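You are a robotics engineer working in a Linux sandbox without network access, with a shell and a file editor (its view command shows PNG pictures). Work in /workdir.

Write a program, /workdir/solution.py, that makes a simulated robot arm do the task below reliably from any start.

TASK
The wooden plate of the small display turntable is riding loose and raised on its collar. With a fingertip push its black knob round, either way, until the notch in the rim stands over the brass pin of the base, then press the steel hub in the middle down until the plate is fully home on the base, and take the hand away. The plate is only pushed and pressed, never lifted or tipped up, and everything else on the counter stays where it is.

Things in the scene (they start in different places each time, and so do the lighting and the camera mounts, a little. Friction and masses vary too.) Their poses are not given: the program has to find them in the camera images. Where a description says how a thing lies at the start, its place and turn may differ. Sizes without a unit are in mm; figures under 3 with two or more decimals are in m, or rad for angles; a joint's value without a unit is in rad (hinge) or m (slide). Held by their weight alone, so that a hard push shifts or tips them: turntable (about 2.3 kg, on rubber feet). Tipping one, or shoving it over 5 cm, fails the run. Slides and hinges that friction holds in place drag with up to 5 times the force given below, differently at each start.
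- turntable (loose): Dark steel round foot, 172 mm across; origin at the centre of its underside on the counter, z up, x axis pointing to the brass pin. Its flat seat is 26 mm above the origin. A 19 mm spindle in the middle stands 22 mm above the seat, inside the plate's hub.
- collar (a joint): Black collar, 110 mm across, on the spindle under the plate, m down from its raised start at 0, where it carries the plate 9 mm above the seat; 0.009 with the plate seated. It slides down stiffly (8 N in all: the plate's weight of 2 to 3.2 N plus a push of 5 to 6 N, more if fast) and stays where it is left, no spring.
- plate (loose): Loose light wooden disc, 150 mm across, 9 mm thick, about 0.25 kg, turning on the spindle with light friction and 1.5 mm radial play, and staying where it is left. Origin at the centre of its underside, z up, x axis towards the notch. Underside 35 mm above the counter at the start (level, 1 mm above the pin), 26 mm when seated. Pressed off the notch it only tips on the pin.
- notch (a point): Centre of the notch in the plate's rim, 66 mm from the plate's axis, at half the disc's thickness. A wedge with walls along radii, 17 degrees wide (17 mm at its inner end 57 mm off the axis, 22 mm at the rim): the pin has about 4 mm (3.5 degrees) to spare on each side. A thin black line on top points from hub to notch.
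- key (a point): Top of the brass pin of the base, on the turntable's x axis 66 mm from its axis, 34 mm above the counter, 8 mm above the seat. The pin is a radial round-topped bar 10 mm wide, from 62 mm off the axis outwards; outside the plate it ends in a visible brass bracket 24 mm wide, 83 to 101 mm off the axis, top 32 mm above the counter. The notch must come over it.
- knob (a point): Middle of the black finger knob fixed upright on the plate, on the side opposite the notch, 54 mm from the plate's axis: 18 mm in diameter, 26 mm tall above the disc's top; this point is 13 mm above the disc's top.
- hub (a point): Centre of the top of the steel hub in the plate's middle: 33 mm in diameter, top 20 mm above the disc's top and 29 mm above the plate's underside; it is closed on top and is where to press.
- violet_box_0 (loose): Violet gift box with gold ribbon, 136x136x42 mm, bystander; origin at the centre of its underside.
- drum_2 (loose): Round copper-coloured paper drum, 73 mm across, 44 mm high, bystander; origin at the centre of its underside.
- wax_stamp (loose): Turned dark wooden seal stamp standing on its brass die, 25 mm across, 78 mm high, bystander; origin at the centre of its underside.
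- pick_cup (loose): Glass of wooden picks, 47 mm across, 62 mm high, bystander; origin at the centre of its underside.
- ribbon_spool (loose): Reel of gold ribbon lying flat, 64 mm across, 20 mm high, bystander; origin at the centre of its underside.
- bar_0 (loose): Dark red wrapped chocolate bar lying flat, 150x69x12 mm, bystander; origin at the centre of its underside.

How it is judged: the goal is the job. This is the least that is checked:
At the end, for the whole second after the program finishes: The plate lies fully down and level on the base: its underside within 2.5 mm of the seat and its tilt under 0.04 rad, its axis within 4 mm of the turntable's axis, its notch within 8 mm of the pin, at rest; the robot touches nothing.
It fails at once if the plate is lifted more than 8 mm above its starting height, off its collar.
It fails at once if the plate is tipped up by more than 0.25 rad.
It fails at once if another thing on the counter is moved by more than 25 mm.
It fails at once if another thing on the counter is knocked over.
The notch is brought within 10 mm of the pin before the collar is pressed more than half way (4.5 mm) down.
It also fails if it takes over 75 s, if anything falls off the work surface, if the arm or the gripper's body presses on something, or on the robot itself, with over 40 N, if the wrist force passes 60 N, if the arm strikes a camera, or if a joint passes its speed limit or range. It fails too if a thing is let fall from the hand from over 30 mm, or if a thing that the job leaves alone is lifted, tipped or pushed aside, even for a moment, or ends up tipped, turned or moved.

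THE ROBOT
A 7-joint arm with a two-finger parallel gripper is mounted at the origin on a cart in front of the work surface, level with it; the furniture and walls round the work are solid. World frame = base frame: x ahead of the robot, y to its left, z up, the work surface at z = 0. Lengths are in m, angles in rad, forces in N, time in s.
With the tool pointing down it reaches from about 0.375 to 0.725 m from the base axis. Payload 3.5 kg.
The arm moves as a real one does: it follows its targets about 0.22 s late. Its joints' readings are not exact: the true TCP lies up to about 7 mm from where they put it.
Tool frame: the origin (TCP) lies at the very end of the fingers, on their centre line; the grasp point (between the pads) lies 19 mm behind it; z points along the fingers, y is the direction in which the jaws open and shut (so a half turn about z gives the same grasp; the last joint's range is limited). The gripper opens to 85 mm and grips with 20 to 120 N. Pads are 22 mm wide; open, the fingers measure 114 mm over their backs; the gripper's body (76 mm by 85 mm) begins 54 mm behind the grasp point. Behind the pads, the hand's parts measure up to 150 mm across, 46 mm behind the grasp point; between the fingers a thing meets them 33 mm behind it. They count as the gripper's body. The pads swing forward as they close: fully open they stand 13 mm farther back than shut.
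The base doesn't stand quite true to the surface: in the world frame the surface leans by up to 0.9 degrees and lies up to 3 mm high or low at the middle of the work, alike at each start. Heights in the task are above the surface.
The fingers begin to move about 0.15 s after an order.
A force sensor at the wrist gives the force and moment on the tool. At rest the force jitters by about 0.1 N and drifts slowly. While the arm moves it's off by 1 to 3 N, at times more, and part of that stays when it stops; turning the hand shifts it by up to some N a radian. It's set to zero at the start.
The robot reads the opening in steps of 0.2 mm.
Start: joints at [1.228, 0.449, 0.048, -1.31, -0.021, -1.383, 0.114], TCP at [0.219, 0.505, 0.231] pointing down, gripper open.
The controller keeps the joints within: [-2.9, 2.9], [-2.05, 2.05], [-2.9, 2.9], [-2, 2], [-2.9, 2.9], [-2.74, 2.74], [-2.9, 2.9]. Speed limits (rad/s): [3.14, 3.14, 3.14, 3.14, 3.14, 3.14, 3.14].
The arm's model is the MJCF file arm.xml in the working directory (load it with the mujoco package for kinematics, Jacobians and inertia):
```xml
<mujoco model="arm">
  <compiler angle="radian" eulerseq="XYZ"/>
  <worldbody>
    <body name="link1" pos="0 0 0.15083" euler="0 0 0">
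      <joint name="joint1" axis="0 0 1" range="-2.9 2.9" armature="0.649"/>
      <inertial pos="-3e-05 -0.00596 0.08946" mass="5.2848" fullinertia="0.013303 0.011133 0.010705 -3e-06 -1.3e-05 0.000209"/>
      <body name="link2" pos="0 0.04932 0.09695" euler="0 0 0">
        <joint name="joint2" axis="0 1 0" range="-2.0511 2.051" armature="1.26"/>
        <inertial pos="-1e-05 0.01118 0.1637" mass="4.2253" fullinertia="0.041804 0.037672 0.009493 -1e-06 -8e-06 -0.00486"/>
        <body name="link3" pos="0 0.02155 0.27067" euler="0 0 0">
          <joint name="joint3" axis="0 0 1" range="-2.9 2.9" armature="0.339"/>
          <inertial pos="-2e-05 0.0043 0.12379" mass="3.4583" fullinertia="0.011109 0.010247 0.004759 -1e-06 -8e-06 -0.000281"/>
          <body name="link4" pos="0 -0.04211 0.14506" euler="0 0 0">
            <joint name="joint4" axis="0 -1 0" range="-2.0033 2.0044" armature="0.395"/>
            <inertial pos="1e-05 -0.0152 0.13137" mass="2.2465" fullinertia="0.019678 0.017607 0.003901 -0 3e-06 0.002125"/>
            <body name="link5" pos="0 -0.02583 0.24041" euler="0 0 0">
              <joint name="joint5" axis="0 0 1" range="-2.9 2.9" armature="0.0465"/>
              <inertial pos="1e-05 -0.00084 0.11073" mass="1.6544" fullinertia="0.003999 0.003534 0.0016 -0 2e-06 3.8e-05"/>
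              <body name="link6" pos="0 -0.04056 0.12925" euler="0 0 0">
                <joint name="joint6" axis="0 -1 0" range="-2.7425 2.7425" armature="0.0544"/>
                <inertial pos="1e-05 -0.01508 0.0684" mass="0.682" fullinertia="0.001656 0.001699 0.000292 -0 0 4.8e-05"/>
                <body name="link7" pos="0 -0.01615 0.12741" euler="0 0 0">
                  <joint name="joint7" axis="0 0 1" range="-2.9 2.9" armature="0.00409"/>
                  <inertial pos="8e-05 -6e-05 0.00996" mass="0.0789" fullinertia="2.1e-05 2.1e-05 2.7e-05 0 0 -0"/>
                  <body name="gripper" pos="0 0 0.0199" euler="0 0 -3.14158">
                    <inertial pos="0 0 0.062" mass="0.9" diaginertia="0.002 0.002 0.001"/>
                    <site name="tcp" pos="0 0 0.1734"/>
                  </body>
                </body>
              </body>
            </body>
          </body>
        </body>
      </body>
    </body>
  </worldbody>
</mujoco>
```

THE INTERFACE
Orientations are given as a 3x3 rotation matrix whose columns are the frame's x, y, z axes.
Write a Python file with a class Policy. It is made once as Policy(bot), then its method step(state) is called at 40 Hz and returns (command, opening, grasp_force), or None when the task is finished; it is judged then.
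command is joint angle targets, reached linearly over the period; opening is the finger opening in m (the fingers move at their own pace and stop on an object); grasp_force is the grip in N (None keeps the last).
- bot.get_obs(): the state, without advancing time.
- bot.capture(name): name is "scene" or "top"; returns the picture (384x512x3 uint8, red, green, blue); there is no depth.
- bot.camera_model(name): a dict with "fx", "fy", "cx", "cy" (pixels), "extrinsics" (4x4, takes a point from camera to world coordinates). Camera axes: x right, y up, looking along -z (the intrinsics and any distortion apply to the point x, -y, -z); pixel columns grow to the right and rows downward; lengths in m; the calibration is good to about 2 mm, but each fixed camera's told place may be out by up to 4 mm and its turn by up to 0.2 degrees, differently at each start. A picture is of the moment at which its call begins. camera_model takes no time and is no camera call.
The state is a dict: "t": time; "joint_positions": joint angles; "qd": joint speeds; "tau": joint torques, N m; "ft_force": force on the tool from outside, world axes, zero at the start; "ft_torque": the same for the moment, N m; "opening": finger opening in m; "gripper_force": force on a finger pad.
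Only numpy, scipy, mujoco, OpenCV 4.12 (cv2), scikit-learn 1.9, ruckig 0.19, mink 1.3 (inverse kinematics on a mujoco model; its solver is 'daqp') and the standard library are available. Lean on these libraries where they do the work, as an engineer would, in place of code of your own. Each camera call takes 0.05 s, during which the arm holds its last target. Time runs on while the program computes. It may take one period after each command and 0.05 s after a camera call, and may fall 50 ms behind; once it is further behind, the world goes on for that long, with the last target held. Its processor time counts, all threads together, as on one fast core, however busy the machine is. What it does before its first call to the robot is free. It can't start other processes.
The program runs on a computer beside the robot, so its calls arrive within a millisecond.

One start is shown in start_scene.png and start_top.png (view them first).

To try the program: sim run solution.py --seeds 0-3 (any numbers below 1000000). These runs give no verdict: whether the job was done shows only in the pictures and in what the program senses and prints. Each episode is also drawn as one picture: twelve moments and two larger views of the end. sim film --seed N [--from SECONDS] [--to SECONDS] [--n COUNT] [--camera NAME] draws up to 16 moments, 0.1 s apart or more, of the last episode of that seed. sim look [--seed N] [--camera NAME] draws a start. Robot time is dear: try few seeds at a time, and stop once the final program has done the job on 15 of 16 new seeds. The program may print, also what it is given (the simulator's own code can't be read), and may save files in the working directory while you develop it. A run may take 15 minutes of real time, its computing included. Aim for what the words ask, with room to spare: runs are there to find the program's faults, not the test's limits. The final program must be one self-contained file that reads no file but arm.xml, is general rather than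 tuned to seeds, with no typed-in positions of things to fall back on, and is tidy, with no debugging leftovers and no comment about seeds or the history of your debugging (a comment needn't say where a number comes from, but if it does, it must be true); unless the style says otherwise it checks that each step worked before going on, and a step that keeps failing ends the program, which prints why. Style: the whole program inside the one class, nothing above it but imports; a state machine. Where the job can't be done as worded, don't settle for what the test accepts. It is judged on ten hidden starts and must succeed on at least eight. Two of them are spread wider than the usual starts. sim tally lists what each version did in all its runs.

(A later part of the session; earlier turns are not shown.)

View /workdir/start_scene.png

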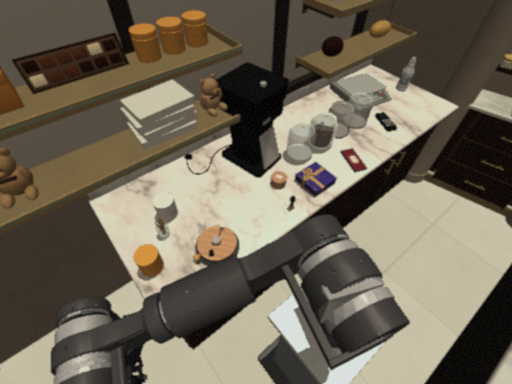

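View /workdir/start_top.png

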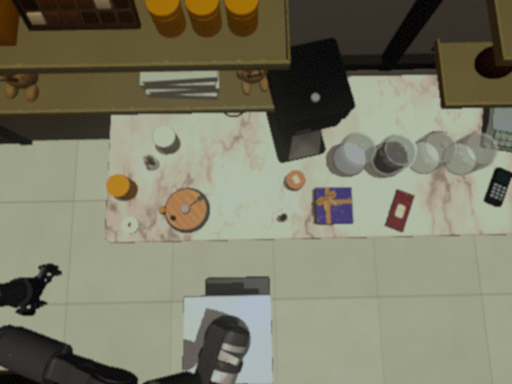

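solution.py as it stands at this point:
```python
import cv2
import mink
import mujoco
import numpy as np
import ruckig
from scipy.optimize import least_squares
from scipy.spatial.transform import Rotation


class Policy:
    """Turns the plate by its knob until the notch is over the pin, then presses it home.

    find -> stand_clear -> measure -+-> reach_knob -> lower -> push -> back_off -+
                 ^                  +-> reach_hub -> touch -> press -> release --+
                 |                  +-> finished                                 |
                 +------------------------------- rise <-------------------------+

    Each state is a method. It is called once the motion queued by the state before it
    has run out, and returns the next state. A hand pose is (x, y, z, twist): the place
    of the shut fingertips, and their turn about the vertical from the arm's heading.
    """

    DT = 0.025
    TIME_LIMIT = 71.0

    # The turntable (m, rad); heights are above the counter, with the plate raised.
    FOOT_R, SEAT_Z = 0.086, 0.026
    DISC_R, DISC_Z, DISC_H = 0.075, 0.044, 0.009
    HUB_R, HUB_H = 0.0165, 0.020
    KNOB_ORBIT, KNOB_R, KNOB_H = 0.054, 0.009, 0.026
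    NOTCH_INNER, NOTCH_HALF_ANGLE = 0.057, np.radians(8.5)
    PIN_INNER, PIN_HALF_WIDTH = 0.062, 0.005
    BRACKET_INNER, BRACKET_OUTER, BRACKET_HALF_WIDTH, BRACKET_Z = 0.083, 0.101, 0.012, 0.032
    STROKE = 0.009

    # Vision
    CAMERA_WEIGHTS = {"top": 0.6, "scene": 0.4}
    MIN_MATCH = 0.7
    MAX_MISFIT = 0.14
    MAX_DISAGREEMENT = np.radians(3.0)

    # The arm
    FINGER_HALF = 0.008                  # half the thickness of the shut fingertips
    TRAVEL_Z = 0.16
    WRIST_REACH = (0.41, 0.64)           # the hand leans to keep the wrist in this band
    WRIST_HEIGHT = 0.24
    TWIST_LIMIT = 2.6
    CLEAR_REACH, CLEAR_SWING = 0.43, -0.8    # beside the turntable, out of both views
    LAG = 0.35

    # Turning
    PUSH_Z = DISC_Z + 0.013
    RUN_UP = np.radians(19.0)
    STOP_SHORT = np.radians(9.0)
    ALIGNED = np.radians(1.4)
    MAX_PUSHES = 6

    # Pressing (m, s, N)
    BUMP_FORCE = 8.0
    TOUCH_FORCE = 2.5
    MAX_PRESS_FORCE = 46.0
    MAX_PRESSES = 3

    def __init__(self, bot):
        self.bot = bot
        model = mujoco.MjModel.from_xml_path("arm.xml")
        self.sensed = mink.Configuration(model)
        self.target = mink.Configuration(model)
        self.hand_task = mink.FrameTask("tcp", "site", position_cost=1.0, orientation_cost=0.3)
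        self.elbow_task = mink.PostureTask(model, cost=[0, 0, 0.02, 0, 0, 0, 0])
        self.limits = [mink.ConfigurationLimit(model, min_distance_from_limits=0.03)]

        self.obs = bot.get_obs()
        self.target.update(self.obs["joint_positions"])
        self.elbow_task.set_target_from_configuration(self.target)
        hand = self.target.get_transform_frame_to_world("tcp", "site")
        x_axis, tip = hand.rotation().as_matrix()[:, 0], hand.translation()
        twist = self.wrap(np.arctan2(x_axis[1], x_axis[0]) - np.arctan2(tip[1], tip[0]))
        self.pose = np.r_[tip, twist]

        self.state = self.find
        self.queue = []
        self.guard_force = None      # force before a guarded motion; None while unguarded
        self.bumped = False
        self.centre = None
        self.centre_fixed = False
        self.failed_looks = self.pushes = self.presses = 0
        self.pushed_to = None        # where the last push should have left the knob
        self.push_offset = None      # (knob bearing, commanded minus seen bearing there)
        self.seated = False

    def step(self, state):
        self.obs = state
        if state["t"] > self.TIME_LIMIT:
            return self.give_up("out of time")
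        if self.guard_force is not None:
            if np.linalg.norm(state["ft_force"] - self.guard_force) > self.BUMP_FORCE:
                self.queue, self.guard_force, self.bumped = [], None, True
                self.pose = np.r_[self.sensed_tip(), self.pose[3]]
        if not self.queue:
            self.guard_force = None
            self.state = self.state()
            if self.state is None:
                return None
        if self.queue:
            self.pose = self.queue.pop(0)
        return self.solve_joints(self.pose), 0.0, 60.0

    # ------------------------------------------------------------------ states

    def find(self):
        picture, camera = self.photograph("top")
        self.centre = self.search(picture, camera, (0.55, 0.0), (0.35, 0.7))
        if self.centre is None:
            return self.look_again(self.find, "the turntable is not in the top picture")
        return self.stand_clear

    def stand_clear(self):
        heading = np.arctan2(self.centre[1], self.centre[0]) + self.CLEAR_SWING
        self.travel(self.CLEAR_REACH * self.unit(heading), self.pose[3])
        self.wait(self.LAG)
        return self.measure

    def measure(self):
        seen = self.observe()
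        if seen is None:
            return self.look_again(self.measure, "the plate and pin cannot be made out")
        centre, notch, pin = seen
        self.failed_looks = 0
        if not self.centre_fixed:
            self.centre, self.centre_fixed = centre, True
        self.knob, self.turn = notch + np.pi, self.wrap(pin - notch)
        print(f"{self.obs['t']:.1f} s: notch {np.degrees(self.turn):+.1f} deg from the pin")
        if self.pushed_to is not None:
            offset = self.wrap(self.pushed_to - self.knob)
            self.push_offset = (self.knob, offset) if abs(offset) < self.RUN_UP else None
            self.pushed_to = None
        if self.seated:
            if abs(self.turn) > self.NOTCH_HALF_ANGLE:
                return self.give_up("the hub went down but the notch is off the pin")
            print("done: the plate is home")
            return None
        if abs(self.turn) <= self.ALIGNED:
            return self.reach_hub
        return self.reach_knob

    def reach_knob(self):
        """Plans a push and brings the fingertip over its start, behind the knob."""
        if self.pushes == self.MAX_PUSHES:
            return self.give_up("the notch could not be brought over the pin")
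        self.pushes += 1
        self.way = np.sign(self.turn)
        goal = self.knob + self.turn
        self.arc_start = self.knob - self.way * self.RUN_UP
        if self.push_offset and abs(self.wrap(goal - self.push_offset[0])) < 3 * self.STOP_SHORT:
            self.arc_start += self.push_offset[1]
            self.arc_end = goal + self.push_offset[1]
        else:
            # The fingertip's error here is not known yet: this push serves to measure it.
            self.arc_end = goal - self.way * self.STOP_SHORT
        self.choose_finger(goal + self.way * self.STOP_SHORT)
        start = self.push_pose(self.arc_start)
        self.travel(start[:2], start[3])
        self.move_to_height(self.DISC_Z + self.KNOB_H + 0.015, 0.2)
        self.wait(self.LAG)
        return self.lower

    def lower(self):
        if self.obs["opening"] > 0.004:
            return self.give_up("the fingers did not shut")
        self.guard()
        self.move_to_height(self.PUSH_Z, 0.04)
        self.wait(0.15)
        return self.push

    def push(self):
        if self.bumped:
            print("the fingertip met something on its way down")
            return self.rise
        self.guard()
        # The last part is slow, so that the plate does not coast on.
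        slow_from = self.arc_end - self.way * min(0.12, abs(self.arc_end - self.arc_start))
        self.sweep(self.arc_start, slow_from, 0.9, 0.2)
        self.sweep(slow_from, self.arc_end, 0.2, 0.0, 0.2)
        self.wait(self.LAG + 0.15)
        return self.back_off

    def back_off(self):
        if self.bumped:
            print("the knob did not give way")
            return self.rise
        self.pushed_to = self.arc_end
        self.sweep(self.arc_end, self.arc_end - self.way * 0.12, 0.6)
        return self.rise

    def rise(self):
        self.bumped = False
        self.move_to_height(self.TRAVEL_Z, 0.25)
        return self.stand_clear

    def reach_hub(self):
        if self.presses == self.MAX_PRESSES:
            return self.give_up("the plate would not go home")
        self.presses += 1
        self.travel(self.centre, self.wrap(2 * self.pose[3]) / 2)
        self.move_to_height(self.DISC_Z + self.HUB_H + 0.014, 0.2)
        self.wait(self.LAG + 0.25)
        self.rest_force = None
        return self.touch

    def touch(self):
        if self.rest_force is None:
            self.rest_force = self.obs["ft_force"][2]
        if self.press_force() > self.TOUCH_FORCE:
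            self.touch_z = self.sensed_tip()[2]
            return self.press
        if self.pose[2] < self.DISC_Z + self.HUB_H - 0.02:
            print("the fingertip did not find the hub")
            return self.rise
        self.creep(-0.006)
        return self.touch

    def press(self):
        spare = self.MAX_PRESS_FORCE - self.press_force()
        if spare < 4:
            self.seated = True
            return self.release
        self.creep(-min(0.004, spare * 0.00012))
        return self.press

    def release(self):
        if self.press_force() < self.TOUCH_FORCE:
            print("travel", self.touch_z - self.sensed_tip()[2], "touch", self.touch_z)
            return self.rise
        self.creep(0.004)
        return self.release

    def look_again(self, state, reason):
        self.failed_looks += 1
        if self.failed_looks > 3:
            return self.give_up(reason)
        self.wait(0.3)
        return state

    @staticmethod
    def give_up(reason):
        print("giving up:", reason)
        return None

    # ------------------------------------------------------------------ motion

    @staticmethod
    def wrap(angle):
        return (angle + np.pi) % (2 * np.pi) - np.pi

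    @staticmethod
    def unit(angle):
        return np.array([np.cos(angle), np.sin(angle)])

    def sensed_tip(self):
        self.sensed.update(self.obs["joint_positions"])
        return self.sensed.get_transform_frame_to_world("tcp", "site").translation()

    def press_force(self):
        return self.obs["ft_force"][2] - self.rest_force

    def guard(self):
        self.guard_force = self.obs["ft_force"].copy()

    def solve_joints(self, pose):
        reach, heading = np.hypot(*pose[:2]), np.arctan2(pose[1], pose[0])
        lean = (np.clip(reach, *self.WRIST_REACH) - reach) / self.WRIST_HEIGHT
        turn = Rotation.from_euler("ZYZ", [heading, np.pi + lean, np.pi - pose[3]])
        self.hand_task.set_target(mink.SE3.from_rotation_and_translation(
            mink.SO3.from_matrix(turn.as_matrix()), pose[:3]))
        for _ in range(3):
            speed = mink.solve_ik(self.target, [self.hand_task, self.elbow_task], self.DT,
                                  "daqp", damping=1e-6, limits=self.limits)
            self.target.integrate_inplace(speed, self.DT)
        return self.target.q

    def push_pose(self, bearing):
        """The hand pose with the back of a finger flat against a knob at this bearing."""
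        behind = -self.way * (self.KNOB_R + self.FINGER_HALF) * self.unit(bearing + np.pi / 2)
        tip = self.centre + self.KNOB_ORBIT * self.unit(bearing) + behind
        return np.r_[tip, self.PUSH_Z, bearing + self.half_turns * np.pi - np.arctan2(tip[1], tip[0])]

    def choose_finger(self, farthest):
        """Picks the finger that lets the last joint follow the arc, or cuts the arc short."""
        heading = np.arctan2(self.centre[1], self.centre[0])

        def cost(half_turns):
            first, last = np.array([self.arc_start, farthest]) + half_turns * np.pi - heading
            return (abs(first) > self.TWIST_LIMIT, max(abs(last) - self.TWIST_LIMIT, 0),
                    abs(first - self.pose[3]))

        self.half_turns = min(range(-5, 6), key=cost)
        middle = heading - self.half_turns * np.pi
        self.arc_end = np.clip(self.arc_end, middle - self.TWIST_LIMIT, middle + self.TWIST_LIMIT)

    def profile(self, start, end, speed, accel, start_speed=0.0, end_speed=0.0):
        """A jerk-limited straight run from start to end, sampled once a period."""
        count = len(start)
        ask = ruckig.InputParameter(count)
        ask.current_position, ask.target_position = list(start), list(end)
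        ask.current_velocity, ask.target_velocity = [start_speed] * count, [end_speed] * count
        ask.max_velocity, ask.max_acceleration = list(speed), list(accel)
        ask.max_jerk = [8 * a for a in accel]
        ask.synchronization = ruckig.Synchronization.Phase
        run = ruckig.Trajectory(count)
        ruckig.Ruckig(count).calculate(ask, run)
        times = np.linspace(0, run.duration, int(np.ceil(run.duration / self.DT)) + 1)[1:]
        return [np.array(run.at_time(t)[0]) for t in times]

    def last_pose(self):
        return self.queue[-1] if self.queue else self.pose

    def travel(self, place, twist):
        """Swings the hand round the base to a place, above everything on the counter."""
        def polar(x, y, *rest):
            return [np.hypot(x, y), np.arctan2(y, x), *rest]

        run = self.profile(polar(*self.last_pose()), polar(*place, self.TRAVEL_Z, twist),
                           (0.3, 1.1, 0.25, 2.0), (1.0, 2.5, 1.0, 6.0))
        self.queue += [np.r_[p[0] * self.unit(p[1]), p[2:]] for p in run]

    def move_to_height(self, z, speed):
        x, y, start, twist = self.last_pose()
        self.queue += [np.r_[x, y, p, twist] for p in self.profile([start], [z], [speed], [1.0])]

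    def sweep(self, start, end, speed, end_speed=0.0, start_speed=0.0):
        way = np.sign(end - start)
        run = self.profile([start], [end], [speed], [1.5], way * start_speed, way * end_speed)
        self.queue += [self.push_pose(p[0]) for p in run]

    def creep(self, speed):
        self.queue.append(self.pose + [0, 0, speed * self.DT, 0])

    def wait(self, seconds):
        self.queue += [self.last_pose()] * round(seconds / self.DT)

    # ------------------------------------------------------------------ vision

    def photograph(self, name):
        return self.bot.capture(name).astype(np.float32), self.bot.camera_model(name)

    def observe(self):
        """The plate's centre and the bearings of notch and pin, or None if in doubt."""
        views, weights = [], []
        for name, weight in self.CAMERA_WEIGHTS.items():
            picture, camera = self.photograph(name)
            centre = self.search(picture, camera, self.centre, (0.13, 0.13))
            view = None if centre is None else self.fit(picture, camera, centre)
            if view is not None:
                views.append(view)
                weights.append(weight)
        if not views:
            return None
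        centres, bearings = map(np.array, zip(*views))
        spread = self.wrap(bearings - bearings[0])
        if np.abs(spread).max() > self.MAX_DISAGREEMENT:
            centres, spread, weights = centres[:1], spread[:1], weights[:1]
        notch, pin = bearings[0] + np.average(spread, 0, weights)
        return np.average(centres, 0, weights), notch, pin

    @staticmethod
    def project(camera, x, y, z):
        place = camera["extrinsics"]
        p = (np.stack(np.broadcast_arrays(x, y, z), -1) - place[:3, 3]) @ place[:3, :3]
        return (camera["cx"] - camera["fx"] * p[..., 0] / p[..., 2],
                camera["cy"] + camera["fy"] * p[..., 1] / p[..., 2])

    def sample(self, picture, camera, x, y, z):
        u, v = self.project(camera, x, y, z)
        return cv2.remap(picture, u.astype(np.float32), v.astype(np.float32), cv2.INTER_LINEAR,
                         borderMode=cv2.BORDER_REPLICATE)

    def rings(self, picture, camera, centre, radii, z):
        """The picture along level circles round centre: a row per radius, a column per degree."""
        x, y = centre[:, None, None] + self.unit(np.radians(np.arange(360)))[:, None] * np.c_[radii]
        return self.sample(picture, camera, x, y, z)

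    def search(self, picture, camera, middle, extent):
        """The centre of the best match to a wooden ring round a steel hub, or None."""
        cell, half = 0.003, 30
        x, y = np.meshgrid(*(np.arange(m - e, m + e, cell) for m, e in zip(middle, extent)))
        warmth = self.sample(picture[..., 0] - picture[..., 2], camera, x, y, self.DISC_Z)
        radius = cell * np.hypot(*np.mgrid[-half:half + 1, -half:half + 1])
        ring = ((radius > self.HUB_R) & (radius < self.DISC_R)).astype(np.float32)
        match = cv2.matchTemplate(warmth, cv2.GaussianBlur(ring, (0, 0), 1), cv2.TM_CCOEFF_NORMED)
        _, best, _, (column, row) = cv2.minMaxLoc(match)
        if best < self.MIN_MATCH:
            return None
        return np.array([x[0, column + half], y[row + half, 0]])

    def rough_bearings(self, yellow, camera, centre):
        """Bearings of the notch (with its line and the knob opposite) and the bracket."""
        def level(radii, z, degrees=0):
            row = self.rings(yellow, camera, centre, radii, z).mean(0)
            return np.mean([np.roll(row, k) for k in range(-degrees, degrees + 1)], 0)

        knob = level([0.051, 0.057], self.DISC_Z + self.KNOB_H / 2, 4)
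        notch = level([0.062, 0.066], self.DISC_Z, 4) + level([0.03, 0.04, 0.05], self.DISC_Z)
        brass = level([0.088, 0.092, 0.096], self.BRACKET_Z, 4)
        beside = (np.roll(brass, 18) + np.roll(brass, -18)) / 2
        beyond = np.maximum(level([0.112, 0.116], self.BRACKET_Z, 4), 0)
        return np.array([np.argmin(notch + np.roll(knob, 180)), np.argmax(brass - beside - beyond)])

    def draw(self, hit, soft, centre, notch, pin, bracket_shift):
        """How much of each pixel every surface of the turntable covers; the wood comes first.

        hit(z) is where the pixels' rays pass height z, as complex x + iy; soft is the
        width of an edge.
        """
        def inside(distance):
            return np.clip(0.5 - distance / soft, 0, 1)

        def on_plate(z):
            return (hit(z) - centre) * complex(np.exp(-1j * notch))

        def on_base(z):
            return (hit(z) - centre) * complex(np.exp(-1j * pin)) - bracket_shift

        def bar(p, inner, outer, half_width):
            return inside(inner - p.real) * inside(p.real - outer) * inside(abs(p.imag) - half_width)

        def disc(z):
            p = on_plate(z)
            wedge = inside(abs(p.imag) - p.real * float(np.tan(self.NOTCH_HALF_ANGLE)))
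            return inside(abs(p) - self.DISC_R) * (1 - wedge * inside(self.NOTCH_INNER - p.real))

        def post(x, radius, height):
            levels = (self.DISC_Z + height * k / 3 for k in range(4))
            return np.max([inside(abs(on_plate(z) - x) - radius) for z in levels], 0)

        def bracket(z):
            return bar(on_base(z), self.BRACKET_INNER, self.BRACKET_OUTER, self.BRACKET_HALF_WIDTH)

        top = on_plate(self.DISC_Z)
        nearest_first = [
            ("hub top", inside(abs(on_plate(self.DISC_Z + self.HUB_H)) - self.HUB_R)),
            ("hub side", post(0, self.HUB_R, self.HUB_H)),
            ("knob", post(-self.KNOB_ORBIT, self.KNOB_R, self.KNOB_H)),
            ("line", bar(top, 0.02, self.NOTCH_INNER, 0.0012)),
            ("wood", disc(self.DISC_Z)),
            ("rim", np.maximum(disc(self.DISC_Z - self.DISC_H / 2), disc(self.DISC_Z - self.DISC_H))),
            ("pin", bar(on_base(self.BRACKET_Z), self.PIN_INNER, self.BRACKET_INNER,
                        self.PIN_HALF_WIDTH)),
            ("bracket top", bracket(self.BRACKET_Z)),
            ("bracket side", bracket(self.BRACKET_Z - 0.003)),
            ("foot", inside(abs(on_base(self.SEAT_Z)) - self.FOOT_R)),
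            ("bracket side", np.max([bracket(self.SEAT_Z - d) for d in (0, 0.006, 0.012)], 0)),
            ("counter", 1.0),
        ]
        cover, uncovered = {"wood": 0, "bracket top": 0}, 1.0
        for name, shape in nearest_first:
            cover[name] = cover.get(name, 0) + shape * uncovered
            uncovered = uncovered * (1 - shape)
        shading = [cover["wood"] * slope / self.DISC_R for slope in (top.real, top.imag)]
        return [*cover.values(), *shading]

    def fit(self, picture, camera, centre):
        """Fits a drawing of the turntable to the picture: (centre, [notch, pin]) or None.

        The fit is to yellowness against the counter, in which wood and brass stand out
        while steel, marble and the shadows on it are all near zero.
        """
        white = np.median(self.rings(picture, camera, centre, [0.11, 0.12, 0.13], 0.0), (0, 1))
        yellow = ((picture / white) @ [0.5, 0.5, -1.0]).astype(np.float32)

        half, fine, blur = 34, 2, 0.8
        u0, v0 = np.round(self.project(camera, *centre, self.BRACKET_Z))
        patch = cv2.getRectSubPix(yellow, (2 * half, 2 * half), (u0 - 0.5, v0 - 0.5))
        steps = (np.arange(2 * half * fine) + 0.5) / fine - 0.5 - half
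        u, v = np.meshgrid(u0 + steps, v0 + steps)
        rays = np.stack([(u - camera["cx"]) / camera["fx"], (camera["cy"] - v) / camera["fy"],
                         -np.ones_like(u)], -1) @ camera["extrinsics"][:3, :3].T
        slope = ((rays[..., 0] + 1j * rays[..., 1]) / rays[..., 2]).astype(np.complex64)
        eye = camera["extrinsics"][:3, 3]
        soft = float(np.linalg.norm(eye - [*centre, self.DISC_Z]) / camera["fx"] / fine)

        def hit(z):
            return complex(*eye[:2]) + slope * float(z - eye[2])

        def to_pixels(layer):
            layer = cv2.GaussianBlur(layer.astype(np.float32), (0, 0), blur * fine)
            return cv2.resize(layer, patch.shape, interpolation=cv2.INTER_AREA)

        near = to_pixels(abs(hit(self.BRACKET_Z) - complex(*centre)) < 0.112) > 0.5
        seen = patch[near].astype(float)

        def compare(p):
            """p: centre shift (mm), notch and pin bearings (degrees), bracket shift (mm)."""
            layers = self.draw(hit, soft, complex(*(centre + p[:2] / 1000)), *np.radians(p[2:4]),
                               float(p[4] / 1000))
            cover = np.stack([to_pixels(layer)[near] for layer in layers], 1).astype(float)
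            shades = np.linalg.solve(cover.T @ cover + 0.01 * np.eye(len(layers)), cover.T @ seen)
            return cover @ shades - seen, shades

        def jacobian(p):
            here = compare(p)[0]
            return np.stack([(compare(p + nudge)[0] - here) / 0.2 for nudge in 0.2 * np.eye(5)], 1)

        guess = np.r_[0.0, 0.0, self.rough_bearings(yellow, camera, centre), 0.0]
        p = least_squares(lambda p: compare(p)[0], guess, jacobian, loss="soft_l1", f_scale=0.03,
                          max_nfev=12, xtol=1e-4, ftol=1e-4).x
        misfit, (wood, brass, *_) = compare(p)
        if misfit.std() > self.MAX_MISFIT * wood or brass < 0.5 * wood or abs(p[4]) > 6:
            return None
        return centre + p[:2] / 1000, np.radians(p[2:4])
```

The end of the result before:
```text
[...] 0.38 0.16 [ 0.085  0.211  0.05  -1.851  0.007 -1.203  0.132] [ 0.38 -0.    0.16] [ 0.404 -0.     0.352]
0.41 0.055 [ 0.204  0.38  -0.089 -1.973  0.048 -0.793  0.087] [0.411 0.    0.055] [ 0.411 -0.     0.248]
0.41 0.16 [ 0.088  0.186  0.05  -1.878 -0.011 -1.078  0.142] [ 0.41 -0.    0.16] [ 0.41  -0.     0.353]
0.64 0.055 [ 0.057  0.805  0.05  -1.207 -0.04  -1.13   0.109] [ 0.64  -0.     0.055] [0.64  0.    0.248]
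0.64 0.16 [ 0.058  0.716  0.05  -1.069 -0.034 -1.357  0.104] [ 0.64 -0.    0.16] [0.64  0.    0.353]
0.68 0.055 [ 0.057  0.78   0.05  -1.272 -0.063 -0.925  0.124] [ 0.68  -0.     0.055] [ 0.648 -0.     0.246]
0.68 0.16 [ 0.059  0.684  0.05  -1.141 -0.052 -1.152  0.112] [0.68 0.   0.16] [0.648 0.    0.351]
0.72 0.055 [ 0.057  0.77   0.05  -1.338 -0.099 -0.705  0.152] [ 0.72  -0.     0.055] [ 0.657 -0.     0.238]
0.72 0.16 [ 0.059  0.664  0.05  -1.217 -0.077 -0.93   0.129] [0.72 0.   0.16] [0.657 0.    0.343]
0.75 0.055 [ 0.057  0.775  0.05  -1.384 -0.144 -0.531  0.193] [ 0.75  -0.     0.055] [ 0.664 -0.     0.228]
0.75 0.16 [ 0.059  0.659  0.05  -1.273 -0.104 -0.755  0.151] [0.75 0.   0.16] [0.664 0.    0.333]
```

```bash
cd /workdir; sed -i 's/WRIST_REACH = (0.41, 0.64)/WRIST_REACH = (0.44, 0.64)/; s/TWIST_LIMIT = 2.6/TWIST_LIMIT = 2.5/; s/CLEAR_SWING = 0.43/CLEAR_SWING = 0.44/' solution.py; cat solution.py wrap.py > dev.py; time sim run dev.py --seeds 1
```

```text
seed 1: ran (48.3 s, 1.02 s of it while the program computed)
  peaks (forces smoothed over 0.04 s; joint_speed as a share of its limit): {'wrist_N': 44.34, 'joint_speed': 0.71}
  printed:
    tag 86943
       fit (array([518.5,  20.5]), array([313.2, 160.6]), -152.6)
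       fit (array([520.3,  19.5]), array([312.9, 159.7]), -153.18)
    2.8 s: notch -152.8 deg from the pin
    the knob did not give way
       fit (array([518.2,  18.9]), array([230.7, 159.5]), -71.17)
       fit (array([519.9,  17.7]), array([231.4, 158.6]), -72.86)
    12.3 s: notch -71.9 deg from the pin
       fit (array([516.8,  20.1]), array([172.4, 159.9]), -12.58)
       fit (array([518.5,  19.2]), array([173.5, 159.1]), -14.41)
    23.4 s: notch -13.3 deg from the pin
       offset deg -4.72 way -1.0
       fit (array([516.9,  19.9]), array([158.3, 159.5]), 1.21)
       fit (array([518.4,  19.1]), array([158.6, 159.2]), 0.58)
    32.7 s: notch +1.0 deg from the pin
       offset deg -3.56 way -1.0
    travel 0.008974569581318509 touch 0.0631230523809142
       fit (array([515.3,  18.7]), array([158.6, 158.4]), -0.21)
       fit None
    46.7 s: notch -0.2 deg from the pin
    done: the plate is home
       offset deg -3.56 way -1.0
seed 1 drawn, picture: /workdir/pics/film_9_1.png
1 run

real	1m3.193s
user	0m0.022s
sys	0m0.012s
```

View /workdir/pics/film_9_1.png

```bash
cd /workdir; cat > lg.py <<'E'
import pickle,sys,numpy as np
np.set_printoptions(precision=1,suppress=True,linewidth=200,floatmode='fixed')
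L,P=pickle.load(open(f'data/r{sys.argv[1]}.pkl','rb'))
a,b,n=float(sys.argv[2]),float(sys.argv[3]),int(sys.argv[4])
for l in [l for l in L if a<=l[0]<=b][::n]:
    print(f'{l[0]:.2f} {l[1]:11s}',l[2][:3]*1e3,f'{l[2][3]:.2f}',(l[3]-l[2][:3])*1e3,l[4])
E
python lg.py 86943 4 10.5 4; echo; python lg.py 86943 14 21.5 6; echo; python lg.py 86943 34 45 5
```

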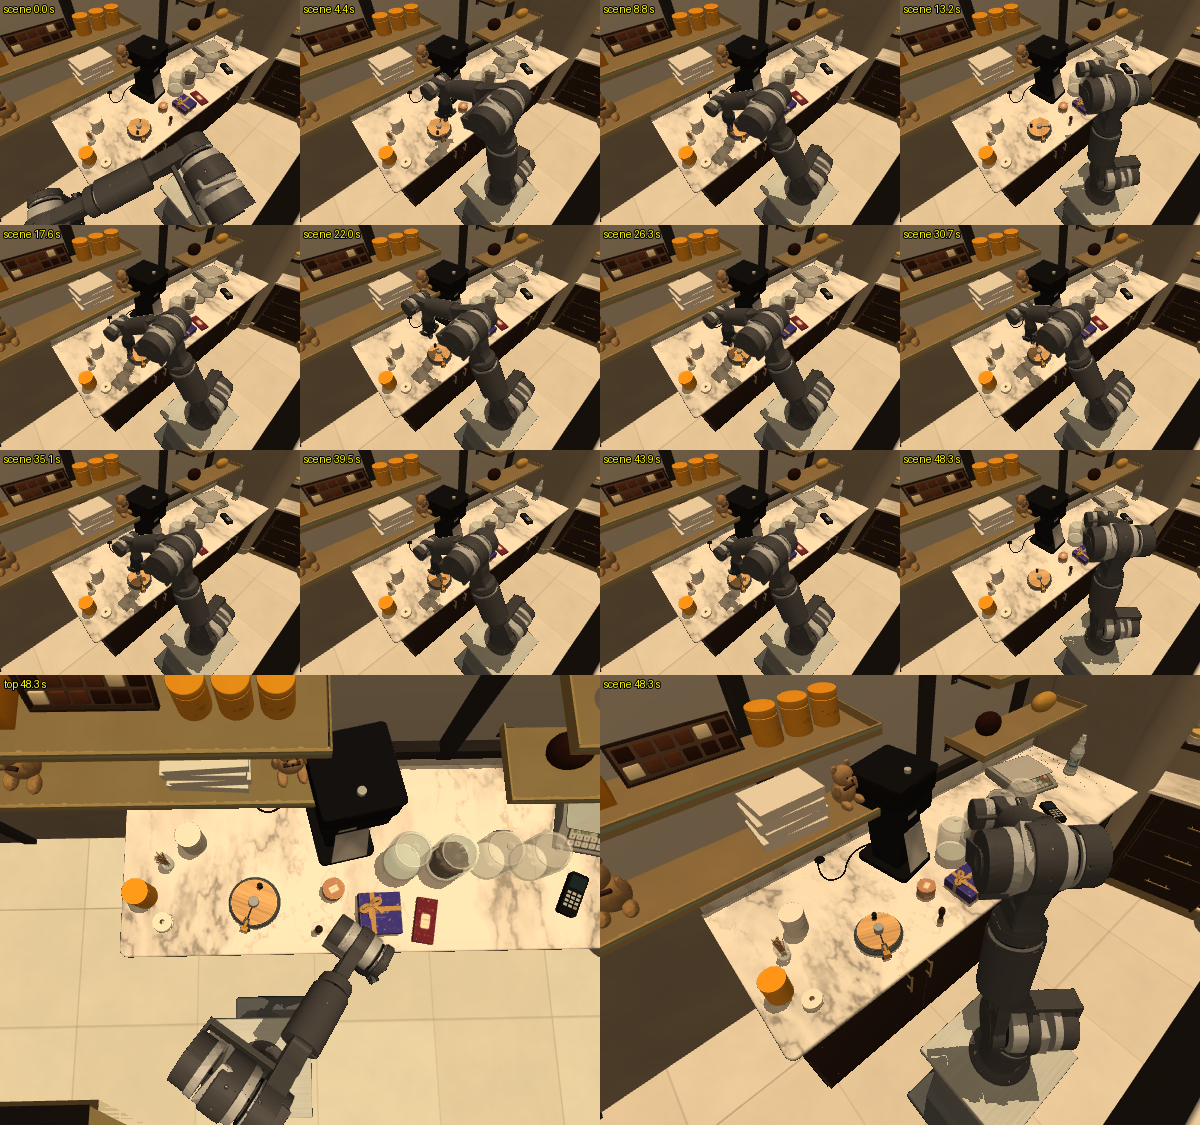

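```text
4.01 lower       [457.5 -45.0 160.0] -0.44 [ -31.4 -109.6    0.4] [-1.1  0.8 -1.2]
4.11 lower       [461.8  -9.7 160.0] -0.50 [-18.8 -99.5   0.4] [ 0.2  0.4 -0.1]
4.21 lower       [463.3  14.5 160.0] -0.53 [ -9.0 -80.8   0.4] [0.3 0.3 0.0]
4.31 lower       [463.5  27.4 160.0] -0.55 [ -3.0 -56.9   0.4] [ 0.7  0.8 -0.4]
4.41 lower       [463.5  30.3 160.0] -0.55 [ -0.3 -32.2   0.4] [-1.0  1.6  1.1]
4.51 lower       [463.5  30.3 159.4] -0.55 [  0.5 -14.8   0.9] [-0.6  1.4  0.2]
4.61 lower       [463.5  30.3 153.0] -0.55 [ 0.4 -6.4  7.3] [-0.5  0.6  0.4]
4.71 lower       [463.5  30.3 137.3] -0.55 [ 0.1 -2.8 21.5] [-0.6 -0.2  0.1]
4.81 lower       [463.5  30.3 117.5] -0.55 [ 1.0 -1.2 35.2] [-0.6  0.4  1.0]
4.91 lower       [463.5  30.3  98.8] -0.55 [ 1.0 -0.6 41.0] [-1.0  0.2  0.2]
5.01 lower       [463.5  30.3  87.6] -0.55 [ 1.0 -0.3 35.9] [-1.2  0.2  0.4]
5.11 lower       [463.5  30.3  85.0] -0.55 [ 0.8 -0.2 22.7] [-0.5  0.3 -0.3]
5.21 lower       [463.5  30.3  85.0] -0.55 [ 0.5 -0.2 11.4] [-0.6  0.3 -0.5]
5.31 lower       [463.5  30.3  85.0] -0.55 [ 0.4 -0.2  5.3] [-1.0  0.3 -0.2]
5.41 lower       [463.5  30.3  85.0] -0.55 [ 0.3 -0.1  2.5] [-0.9 -0.0 -0.3]
5.51 push        [463.5  30.3  85.0] -0.55 [ 0.2 -0.1  1.2] [-0.7  0.1  0.1]
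5.61 push        [463.5  30.3  82.9] -0.55 [ 0.2 -0.0  2.7] [-0.9  0.3  0.2]
5.71 push        [463.5  30.3  78.9] -0.55 [ 0.2 -0.0  5.9] [-0.9  0.2 -0.0]
5.81 push        [463.5  30.3  75.0] -0.55 [ 0.1 -0.0  7.9] [-1.0  0.1  0.1]
5.91 push        [463.5  30.3  71.0] -0.55 [ 0.1 -0.0  8.8] [-1.1  0.6 -0.2]
6.01 push        [463.5  30.3  67.0] -0.55 [ 0.0 -0.1  9.2] [-1.0  0.3  0.1]
6.11 push        [463.5  30.3  63.1] -0.55 [ 0.0 -0.1  9.3] [-0.9  0.7  0.1]
6.21 push        [463.5  30.3  59.1] -0.55 [ 0.0 -0.1  9.4] [-0.9  0.4  0.3]
6.31 push        [463.5  30.3  57.0] -0.55 [ 0.0 -0.1  7.6] [-0.7  0.2 -0.0]
6.41 push        [463.5  30.3  57.0] -0.55 [-0.1 -0.1  4.1] [-0.9  0.4  0.2]
6.51 back_off    [463.5  30.3  57.0] -0.55 [-0.1 -0.1  1.9] [-0.4  0.1 -0.0]
6.61 back_off    [463.6  30.5  57.0] -0.56 [-0.0 -0.3  0.9] [-0.6  0.4 -0.1]
6.71 back_off    [463.7  31.5  57.0] -0.58 [-0.2 -1.1  0.4] [-0.9  0.1  0.3]
6.81 back_off    [464.1  33.2  57.0] -0.61 [-0.6 -2.6  0.2] [-0.6  0.5 -0.2]
6.91 back_off    [464.8  35.7  57.0] -0.66 [-1.4 -4.3 -0.1] [-1.0  0.1 -0.1]
7.01 back_off    [465.8  39.0  57.0] -0.73 [-2.7 -6.2 -0.5] [-0.9 -0.0  0.0]
7.11 back_off    [467.4  43.0  57.0] -0.81 [-4.2 -8.1 -0.9] [-1.2  0.9  0.3]
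7.21 back_off    [469.6  47.4  57.0] -0.91 [-5.2 -9.4 -0.9] [-1.2  0.0 -0.3]
7.31 back_off    [472.2  51.7  57.0] -1.01 [ -6.8 -10.4  -0.9] [-1.0 -0.8  0.3]
7.41 back_off    [475.2  55.7  57.0] -1.10 [ -8.4 -11.0  -1.0] [-2.1 -1.0  0.6]
7.51 back_off    [478.6  59.5  57.0] -1.20 [ -9.3 -11.1  -1.0] [-2.0 -1.4  1.0]
7.61 back_off    [482.3  63.0  57.0] -1.29 [-10.1 -11.1  -1.0] [-2.1 -0.6  0.0]
7.71 back_off    [486.2  66.1  57.0] -1.39 [-10.9 -11.0  -1.0] [-2.2 -0.4  1.0]
7.81 back_off    [490.5  68.9  57.0] -1.48 [-11.6 -10.1  -1.0] [-2.6  0.2  1.4]
7.91 back_off    [494.9  71.2  57.0] -1.58 [-12.3  -8.9  -1.0] [-2.4 -0.3  1.2]
8.01 back_off    [499.6  73.2  57.0] -1.67 [-12.9  -7.3  -1.0] [-2.7  0.4  1.2]
8.11 back_off    [504.4  74.7  57.0] -1.76 [-13.5  -5.5  -1.0] [-2.0  0.1  0.5]
8.21 back_off    [509.3  75.8  57.0] -1.85 [-13.9  -4.3  -1.1] [-2.3  1.3 -0.4]
8.31 back_off    [514.3  76.5  57.0] -1.94 [-14.2  -3.2  -1.1] [-2.9  1.5  0.8]
8.41 back_off    [519.4  76.7  57.0] -2.03 [-14.4  -2.0  -1.1] [-1.9  1.4  0.8]
8.51 back_off    [524.4  76.4  57.0] -2.11 [-14.6  -0.4  -1.1] [-2.1  1.6  0.4]
8.61 back_off    [529.4  75.8  57.0] -2.20 [-14.6   1.4  -1.1] [-2.2  2.5 -0.0]
8.71 back_off    [534.0  74.7  57.0] -2.28 [-14.2   2.9  -1.2] [-2.0  2.1  0.1]
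8.81 back_off    [537.8  73.5  57.0] -2.35 [-13.1   3.9  -1.2] [-1.5  2.6  0.4]
8.91 back_off    [540.7  72.4  57.0] -2.40 [-11.3   4.7  -1.2] [-2.1  3.5 -0.4]
9.01 back_off    [542.8  71.5  57.0] -2.44 [-8.5  5.0 -1.2] [-1.5  3.3 -0.5]
9.11 back_off    [544.1  70.9  57.0] -2.46 [-5.9  4.8 -1.2] [-0.8  3.4  0.0]
9.21 back_off    [545.1  70.4  57.0] -2.48 [-4.4  4.7 -1.1] [-0.5  4.7  0.4]
9.31 back_off    [546.1  69.9  57.0] -2.50 [-3.6  4.7 -1.1] [-0.5  5.5 -0.4]
9.41 back_off    [547.0  69.4  57.0] -2.52 [-3.2  4.6 -0.9] [-0.7  7.3 -0.7]
9.51 back_off    [548.0  68.8  57.0] -2.53 [-2.8  4.6 -0.7] [-0.5  7.4 -0.5]
9.61 back_off    [548.9  68.2  57.0] -2.55 [-2.6  4.8 -0.7] [-0.4  7.9 -0.1]
9.71 rise        [547.5  72.6  56.4] -2.57 [0.0 0.0 0.0] [0.1 8.1 0.2]
9.81 stand_clear [547.5  72.6  57.6] -2.57 [ 0.8 -0.2 -1.3] [0.3 7.0 0.6]
9.91 stand_clear [547.5  72.6  66.1] -2.57 [ 0.5 -1.0 -9.7] [-0.5  1.7  0.1]
10.01 stand_clear [547.5  72.6  84.2] -2.57 [ -0.8  -1.1 -27.1] [-0.4  1.1 -1.0]
10.11 stand_clear [547.5  72.6 108.2] -2.57 [ -0.8  -1.1 -43.2] [-0.4  1.1 -0.2]
10.21 stand_clear [547.5  72.6 132.2] -2.57 [ -0.1  -1.0 -51.7] [-0.2  0.8  0.4]
10.31 stand_clear [547.5  72.6 150.3] -2.57 [  0.4  -0.8 -49.8] [ 0.6  0.4 -0.0]
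10.41 stand_clear [547.5  72.6 158.7] -2.57 [  0.9  -0.7 -37.4] [-0.2  0.8  0.2]

14.00 lower       [491.6 -79.2 160.0] -0.15 [-25.2 -56.2   0.5] [-0.8 -0.3  0.1]
14.15 lower       [503.2 -43.2 160.0] 0.15 [-20.9 -57.8   0.5] [0.6 0.1 0.6]
14.30 lower       [512.1  -5.9 160.0] 0.44 [-16.6 -59.9   0.5] [-0.3 -0.0  0.2]
14.45 lower       [518.2  32.2 160.0] 0.74 [-12.0 -61.6   0.5] [-1.6  1.3 -0.4]
14.60 lower       [521.0  62.4 160.0] 0.97 [ -6.9 -54.4   0.5] [ 0.5  0.7 -0.7]
14.75 lower       [521.7  75.6 160.0] 1.07 [ -2.0 -33.9   0.5] [ 0.5  0.3 -0.6]
14.90 lower       [521.7  76.6 159.8] 1.08 [  0.1 -13.0   0.7] [0.2 0.1 0.1]
15.05 lower       [521.7  76.6 149.9] 1.08 [ 0.5 -4.0 10.4] [-0.1  0.6  0.2]
15.20 lower       [521.7  76.6 122.5] 1.08 [ 0.5 -1.4 32.9] [ 0.1 -0.3  0.2]
15.35 lower       [521.7  76.6  95.1] 1.08 [ 0.9 -0.4 41.0] [ 0.6 -0.3  0.5]
15.50 lower       [521.7  76.6  85.2] 1.08 [ 0.8 -0.1 26.3] [ 0.4  0.1 -0.6]
15.65 lower       [521.7  76.6  85.0] 1.08 [ 0.4 -0.2  9.5] [-0.2  0.1 -0.7]
15.80 lower       [521.7  76.6  85.0] 1.08 [ 0.3 -0.0  3.0] [ 0.2  0.2 -0.5]
15.95 push        [521.7  76.6  84.8] 1.08 [0.2 0.1 1.2] [-0.1  0.0  0.0]
16.10 push        [521.7  76.6  79.9] 1.08 [0.2 0.1 5.2] [-0.1 -0.1  0.3]
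16.25 push        [521.7  76.6  74.0] 1.08 [0.1 0.1 8.2] [-0.1  0.2 -0.1]
16.40 push        [521.7  76.6  68.0] 1.08 [0.0 0.1 9.1] [0.1 0.0 0.1]
16.55 push        [521.7  76.6  62.1] 1.08 [0.0 0.1 9.3] [-0.2  0.2 -0.2]
16.70 push        [521.7  76.6  57.2] 1.08 [0.0 0.0 8.4] [-0.1  0.1  0.1]
16.85 push        [521.7  76.6  57.0] 1.08 [-0.1  0.0  3.4] [ 0.1  0.1 -0.3]
17.00 back_off    [521.8  76.6  57.0] 1.07 [-0.1  0.0  1.0] [0.0 0.2 0.2]
17.15 back_off    [523.2  76.5  57.0] 1.05 [-1.5  0.1  0.3] [0.3 0.3 0.0]
17.30 back_off    [526.6  76.2  57.0] 0.99 [-5.1  0.4 -0.7] [-0.2  0.1 -0.2]
17.45 back_off    [531.7  75.3  57.0] 0.90 [-7.9  1.8 -0.6] [-0.1  0.4  0.6]
17.60 back_off    [538.5  73.3  57.0] 0.78 [-10.5   3.3  -0.5] [-0.3  0.1  0.3]
17.75 back_off    [545.4  70.2  57.0] 0.66 [-11.8   5.0  -0.6] [-0.3  0.3  0.5]
17.90 back_off    [551.9  66.3  57.0] 0.53 [-11.7   6.6  -0.6] [0.3 0.5 0.0]
18.05 back_off    [557.8  61.4  57.0] 0.40 [-11.1   8.1  -0.6] [-0.7  2.0  0.3]
18.20 back_off    [563.1  55.9  57.0] 0.28 [-9.1 10.1 -0.6] [-0.1  1.7  0.4]
18.35 back_off    [567.5  49.7  57.0] 0.16 [-7.1 11.6 -0.6] [0.5 2.4 0.1]
18.50 back_off    [570.9  43.2  57.0] 0.04 [-5.5 12.4 -0.5] [-0.1  2.3  0.6]
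18.65 back_off    [572.9  37.9  57.0] -0.05 [-3.5 11.4 -0.5] [ 0.6  2.2 -0.3]
18.80 back_off    [574.0  34.3  57.0] -0.11 [-1.7  9.2 -0.5] [0.8 1.9 0.0]
18.95 back_off    [574.5  32.3  57.0] -0.14 [-0.4  6.6 -0.5] [ 1.1  1.7 -0.4]
19.10 back_off    [574.8  30.7  57.0] -0.17 [ 0.1  5.2 -0.5] [ 0.9  2.0 -0.4]
19.25 back_off    [575.1  29.1  57.0] -0.20 [-0.2  3.9 -0.3] [1.0 1.2 0.1]
19.40 back_off    [575.3  27.4  57.0] -0.22 [-0.2  3.2 -0.2] [ 1.1  1.0 -0.6]
19.55 back_off    [575.5  25.9  57.0] -0.25 [-0.2  2.7 -0.1] [ 0.7  1.3 -0.6]
19.70 back_off    [575.5  25.6  57.0] -0.25 [-0.1  1.4 -0.0] [ 0.5  0.9 -0.2]
19.85 back_off    [575.5  25.6  57.0] -0.25 [ 0.0  0.4 -0.0] [ 0.7  1.2 -0.4]
20.00 back_off    [575.5  25.6  57.0] -0.25 [ 0.0  0.2 -0.0] [ 0.7  1.4 -0.4]
20.15 back_off    [575.5  25.6  57.0] -0.25 [ 0.0  0.1 -0.0] [ 0.6  1.2 -0.5]
20.30 rise        [575.5  25.7  57.0] -0.25 [ 0.0  0.0 -0.0] [ 0.7  1.4 -0.6]
20.45 rise        [575.4  27.0  57.0] -0.23 [ 0.2 -1.3 -0.0] [ 0.9  1.4 -0.6]
20.60 rise        [575.0  29.7  57.0] -0.19 [ 0.5 -4.0 -0.0] [ 0.2  1.2 -0.5]
20.75 rise        [574.6  31.8  57.0] -0.15 [ 0.7 -4.8  0.0] [-0.8 -0.1 -0.2]
20.90 rise        [574.5  32.3  57.0] -0.14 [ 0.7 -2.7  0.0] [-0.8 -0.7 -0.3]
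21.05 stand_clear [574.5  32.3  59.5] -0.14 [ 0.2 -1.2 -2.7] [-0.6  0.0  0.1]
21.20 stand_clear [574.5  32.3  79.3] -0.14 [ -0.2  -0.6 -22.0] [-0.3  0.3 -0.8]
21.35 stand_clear [574.5  32.3 114.6] -0.14 [ -2.5  -1.2 -45.5] [-1.2  0.0 -0.8]
21.50 stand_clear [574.5  32.3 146.7] -0.14 [ -1.1  -0.9 -50.8] [-1.1 -0.1 -0.8]

34.01 touch       [516.2   2.3 160.0] -0.35 [-23.7 -87.6   0.5] [-0.3 -0.2 -0.5]
34.13 touch       [518.9  18.4 160.0] -0.35 [-10.9 -55.9   0.4] [-0.4  0.6 -0.2]
34.26 touch       [519.2  20.1 160.0] -0.35 [ -3.5 -24.9   0.4] [-1.0  0.9  0.8]
34.38 touch       [519.2  20.1 155.8] -0.35 [-0.9 -8.8  4.6] [-1.0  0.2 -0.1]
34.51 touch       [519.2  20.1 138.4] -0.35 [-0.5 -3.2 20.3] [-0.5  0.5  0.3]
34.63 touch       [519.2  20.1 114.1] -0.35 [ 0.6 -1.3 36.6] [-0.9  0.0  1.9]
34.76 touch       [519.2  20.1  91.1] -0.35 [ 0.7 -0.6 41.9] [-1.2 -1.1  0.3]
34.88 touch       [519.2  20.1  79.3] -0.35 [ 0.8 -0.4 32.6] [-0.5 -0.9 -0.8]
35.01 touch       [519.2  20.1  78.0] -0.35 [ 0.5 -0.3 15.9] [-1.3 -0.8 -0.3]
35.13 touch       [519.2  20.1  78.0] -0.35 [ 0.3 -0.2  6.2] [-0.7 -0.1 -0.1]
35.26 touch       [519.2  20.1  78.0] -0.35 [ 0.3 -0.1  2.4] [-0.7 -0.0 -0.2]
35.38 touch       [519.2  20.1  78.0] -0.35 [ 0.2 -0.0  1.0] [-0.8  0.2  0.0]
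35.51 touch       [519.2  20.1  78.0] -0.35 [ 0.1 -0.0  0.4] [-0.9 -0.1  0.2]
35.63 touch       [519.2  20.1  77.7] -0.35 [ 0.1 -0.0  0.5] [-0.7 -0.1  0.1]
35.76 touch       [519.2  20.1  77.0] -0.35 [ 0.1 -0.0  1.0] [-0.8  0.1  0.2]
35.88 touch       [519.2  20.1  76.2] -0.35 [ 0.0 -0.0  1.3] [-0.6  0.3  0.2]
36.01 touch       [519.2  20.1  75.5] -0.35 [ 0.0 -0.0  1.4] [-1.2  0.1  0.1]
36.13 touch       [519.2  20.1  74.7] -0.35 [ 0.0 -0.0  1.4] [-0.8  0.2  0.4]
36.26 touch       [519.2  20.1  74.0] -0.35 [-0.0 -0.0  1.4] [-0.8  0.3  0.4]
36.38 touch       [519.2  20.1  73.2] -0.35 [-0.0 -0.0  1.4] [-0.8  0.0  0.5]
36.51 touch       [519.2  20.1  72.5] -0.35 [-0.0 -0.0  1.4] [-0.9 -0.0  0.2]
36.63 touch       [519.2  20.1  71.7] -0.35 [-0.0 -0.0  1.4] [-1.1  0.2  0.2]
36.76 touch       [519.2  20.1  71.0] -0.35 [-0.0 -0.0  1.4] [-0.8 -0.1  0.2]
36.88 touch       [519.2  20.1  70.2] -0.35 [ 0.0 -0.0  1.4] [-0.9 -0.2  0.2]
37.01 touch       [519.2  20.1  69.5] -0.35 [-0.0 -0.0  1.4] [-0.9 -0.1  0.4]
37.13 touch       [519.2  20.1  68.7] -0.35 [-0.0 -0.0  1.4] [-0.8  0.1  0.1]
37.26 touch       [519.2  20.1  68.0] -0.35 [-0.0 -0.0  1.4] [-1.0  0.2  0.2]
37.38 touch       [519.2  20.1  67.2] -0.35 [ 0.0 -0.0  1.4] [-0.5  0.3  0.1]
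37.51 touch       [519.2  20.1  66.5] -0.35 [-0.0 -0.0  1.4] [-0.5 -0.1  0.2]
37.63 touch       [519.2  20.1  65.7] -0.35 [ 0.0 -0.0  1.4] [-0.5  0.2  0.2]
37.76 touch       [519.2  20.1  65.0] -0.35 [ 0.0 -0.0  1.4] [-0.3 -0.1 -0.0]
37.88 touch       [519.2  20.1  64.2] -0.35 [ 0.0 -0.0  1.4] [-0.4  0.0  0.3]
38.01 touch       [519.2  20.1  63.5] -0.35 [ 0.0 -0.0  1.4] [-0.6  0.1  0.0]
38.13 touch       [519.2  20.1  62.7] -0.35 [ 0.0 -0.0  1.4] [-0.5  0.2  0.0]
38.26 touch       [519.2  20.1  62.0] -0.35 [ 0.0 -0.0  1.4] [-0.5  0.1  0.1]
38.38 press       [519.2  20.1  61.5] -0.35 [-0.0 -0.0  1.6] [-0.7  1.0  6.3]
38.51 press       [519.2  20.1  61.0] -0.35 [ 0.0 -0.0  2.0] [-1.9  0.6  8.9]
38.63 press       [519.2  20.1  60.5] -0.35 [ 0.0 -0.0  2.0] [-1.9  0.9  9.0]
38.76 press       [519.2  20.1  60.0] -0.35 [ 0.0 -0.0  1.9] [-1.8  0.7  9.6]
38.88 press       [519.2  20.1  59.5] -0.35 [ 0.0 -0.0  1.9] [-1.9  0.8  9.1]
39.01 press       [519.2  20.1  59.0] -0.35 [0.0 0.0 1.9] [-2.1  1.0  9.3]
39.13 press       [519.2  20.1  58.5] -0.35 [0.0 0.0 1.9] [-2.1  0.8  9.1]
39.26 press       [519.2  20.1  58.0] -0.35 [0.0 0.0 1.9] [-2.0  1.1  9.3]
39.38 press       [519.2  20.1  57.5] -0.35 [0.0 0.0 1.9] [-1.9  1.1  8.9]
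39.51 press       [519.2  20.1  57.0] -0.35 [0.0 0.0 1.9] [-2.1  0.7  9.2]
39.63 press       [519.2  20.1  56.5] -0.35 [0.0 0.0 1.9] [-1.8  0.9  9.2]
39.76 press       [519.2  20.1  56.0] -0.35 [0.0 0.0 1.9] [-2.2  1.0  9.4]
39.88 press       [519.2  20.1  55.5] -0.35 [0.0 0.0 1.9] [-2.3  0.8  9.1]
40.01 press       [519.2  20.1  55.0] -0.35 [0.0 0.0 1.9] [-2.4  0.9  8.9]
40.13 press       [519.2  20.1  54.5] -0.35 [-0.0  0.0  1.9] [-2.2  1.1  9.2]
40.26 press       [519.2  20.1  54.0] -0.35 [-0.0  0.0  1.9] [-2.3  1.1  9.4]
40.38 press       [519.2  20.1  53.5] -0.35 [-0.0  0.1  1.9] [-2.3  0.9  9.5]
40.51 press       [519.2  20.1  53.0] -0.35 [-0.0  0.1  1.9] [-2.2  1.1  9.0]
40.63 press       [519.2  20.1  52.5] -0.35 [-0.0  0.1  1.9] [-2.2  1.0  9.2]
40.76 press       [519.2  20.1  52.0] -0.35 [-0.0  0.1  2.0] [-2.9  1.2 11.9]
40.88 press       [519.2  20.1  51.5] -0.35 [0.0 0.1 2.5] [-5.2  1.5 17.2]
41.01 press       [519.2  20.1  51.1] -0.35 [0.0 0.1 2.8] [-6.2  1.8 21.7]
41.13 press       [519.2  20.1  50.8] -0.35 [0.0 0.1 3.1] [-7.8  1.8 25.8]
41.26 press       [519.2  20.1  50.5] -0.35 [0.0 0.1 3.3] [-9.0  1.7 29.3]
41.38 press       [519.2  20.1  50.3] -0.35 [0.0 0.1 3.5] [-10.3   1.8  32.3]
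41.51 press       [519.2  20.1  50.1] -0.35 [0.1 0.1 3.7] [-11.0   2.1  34.7]
41.63 press       [519.2  20.1  50.0] -0.35 [0.1 0.1 3.8] [-11.4   2.0  36.7]
41.76 press       [519.2  20.1  49.9] -0.35 [0.1 0.1 3.9] [-12.3   2.0  38.5]
41.88 press       [519.2  20.1  49.8] -0.35 [0.1 0.1 4.0] [-12.7   2.1  39.9]
42.01 press       [519.2  20.1  49.7] -0.35 [0.1 0.1 4.1] [-13.2   2.2  41.0]
42.13 press       [519.2  20.1  49.6] -0.35 [0.1 0.1 4.2] [-13.6   2.3  42.1]
42.26 release     [519.2  20.1  49.9] -0.35 [0.1 0.1 3.9] [-13.7   2.3  42.7]
42.38 release     [519.2  20.1  50.4] -0.35 [0.1 0.1 3.4] [-13.6   2.3  42.8]
42.51 release     [519.2  20.1  50.9] -0.35 [0.1 0.1 2.9] [-13.6   2.4  42.6]
42.63 release     [519.2  20.1  51.4] -0.35 [0.1 0.1 2.4] [-13.8   2.1  42.6]
42.76 release     [519.2  20.1  51.9] -0.35 [0.1 0.1 1.9] [-13.7   2.0  42.7]
42.88 release     [519.2  20.1  52.4] -0.35 [0.1 0.1 1.4] [-12.5   2.2  41.6]
43.01 release     [519.2  20.1  52.9] -0.35 [0.0 0.1 0.9] [-10.6   2.3  40.3]
43.13 release     [519.2  20.1  53.4] -0.35 [0.0 0.1 0.4] [-8.4  2.0 35.4]
43.26 release     [519.2  20.1  53.9] -0.35 [-0.0  0.0 -0.0] [-6.2  2.1 31.3]
43.38 release     [519.2  20.1  54.4] -0.35 [-0.0  0.0 -0.5] [-4.8  1.8 26.6]
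43.51 release     [519.2  20.1  54.9] -0.35 [-0.0  0.0 -1.0] [-3.0  2.0 22.4]
43.63 release     [519.2  20.1  55.4] -0.35 [-0.1  0.0 -1.4] [-1.2  1.5 18.0]
43.76 release     [519.2  20.1  55.9] -0.35 [-0.0  0.0 -1.9] [-1.0  1.5 14.5]
43.88 release     [519.2  20.1  56.4] -0.35 [-0.0  0.1 -2.3] [-0.8  1.3 11.0]
44.01 release     [519.2  20.1  56.9] -0.35 [-0.0  0.1 -2.8] [-0.7  0.9  8.0]
44.13 release     [519.2  20.1  57.4] -0.35 [-0.0  0.1 -3.3] [-0.9  0.8  4.5]
44.26 stand_clear [519.2  20.1  58.0] -0.35 [-0.8 -0.1 -3.7] [-0.9  0.1  0.1]
44.38 stand_clear [519.2  20.1  67.1] -0.35 [ -0.8   0.1 -11.3] [-1.0  0.4 -0.0]
44.51 stand_clear [519.2  20.1  90.6] -0.35 [ -0.6   0.2 -30.0] [-0.5  0.6 -0.4]
44.63 stand_clear [519.2  20.1 121.0] -0.35 [ -0.3   0.3 -46.7] [-0.4  0.5 -0.1]
44.76 stand_clear [519.2  20.1 146.8] -0.35 [  0.3   0.3 -49.9] [-0.8 -0.1 -0.5]
44.88 stand_clear [519.2  20.1 158.7] -0.35 [  0.9   0.4 -36.0] [-0.1 -0.4  0.5]
```

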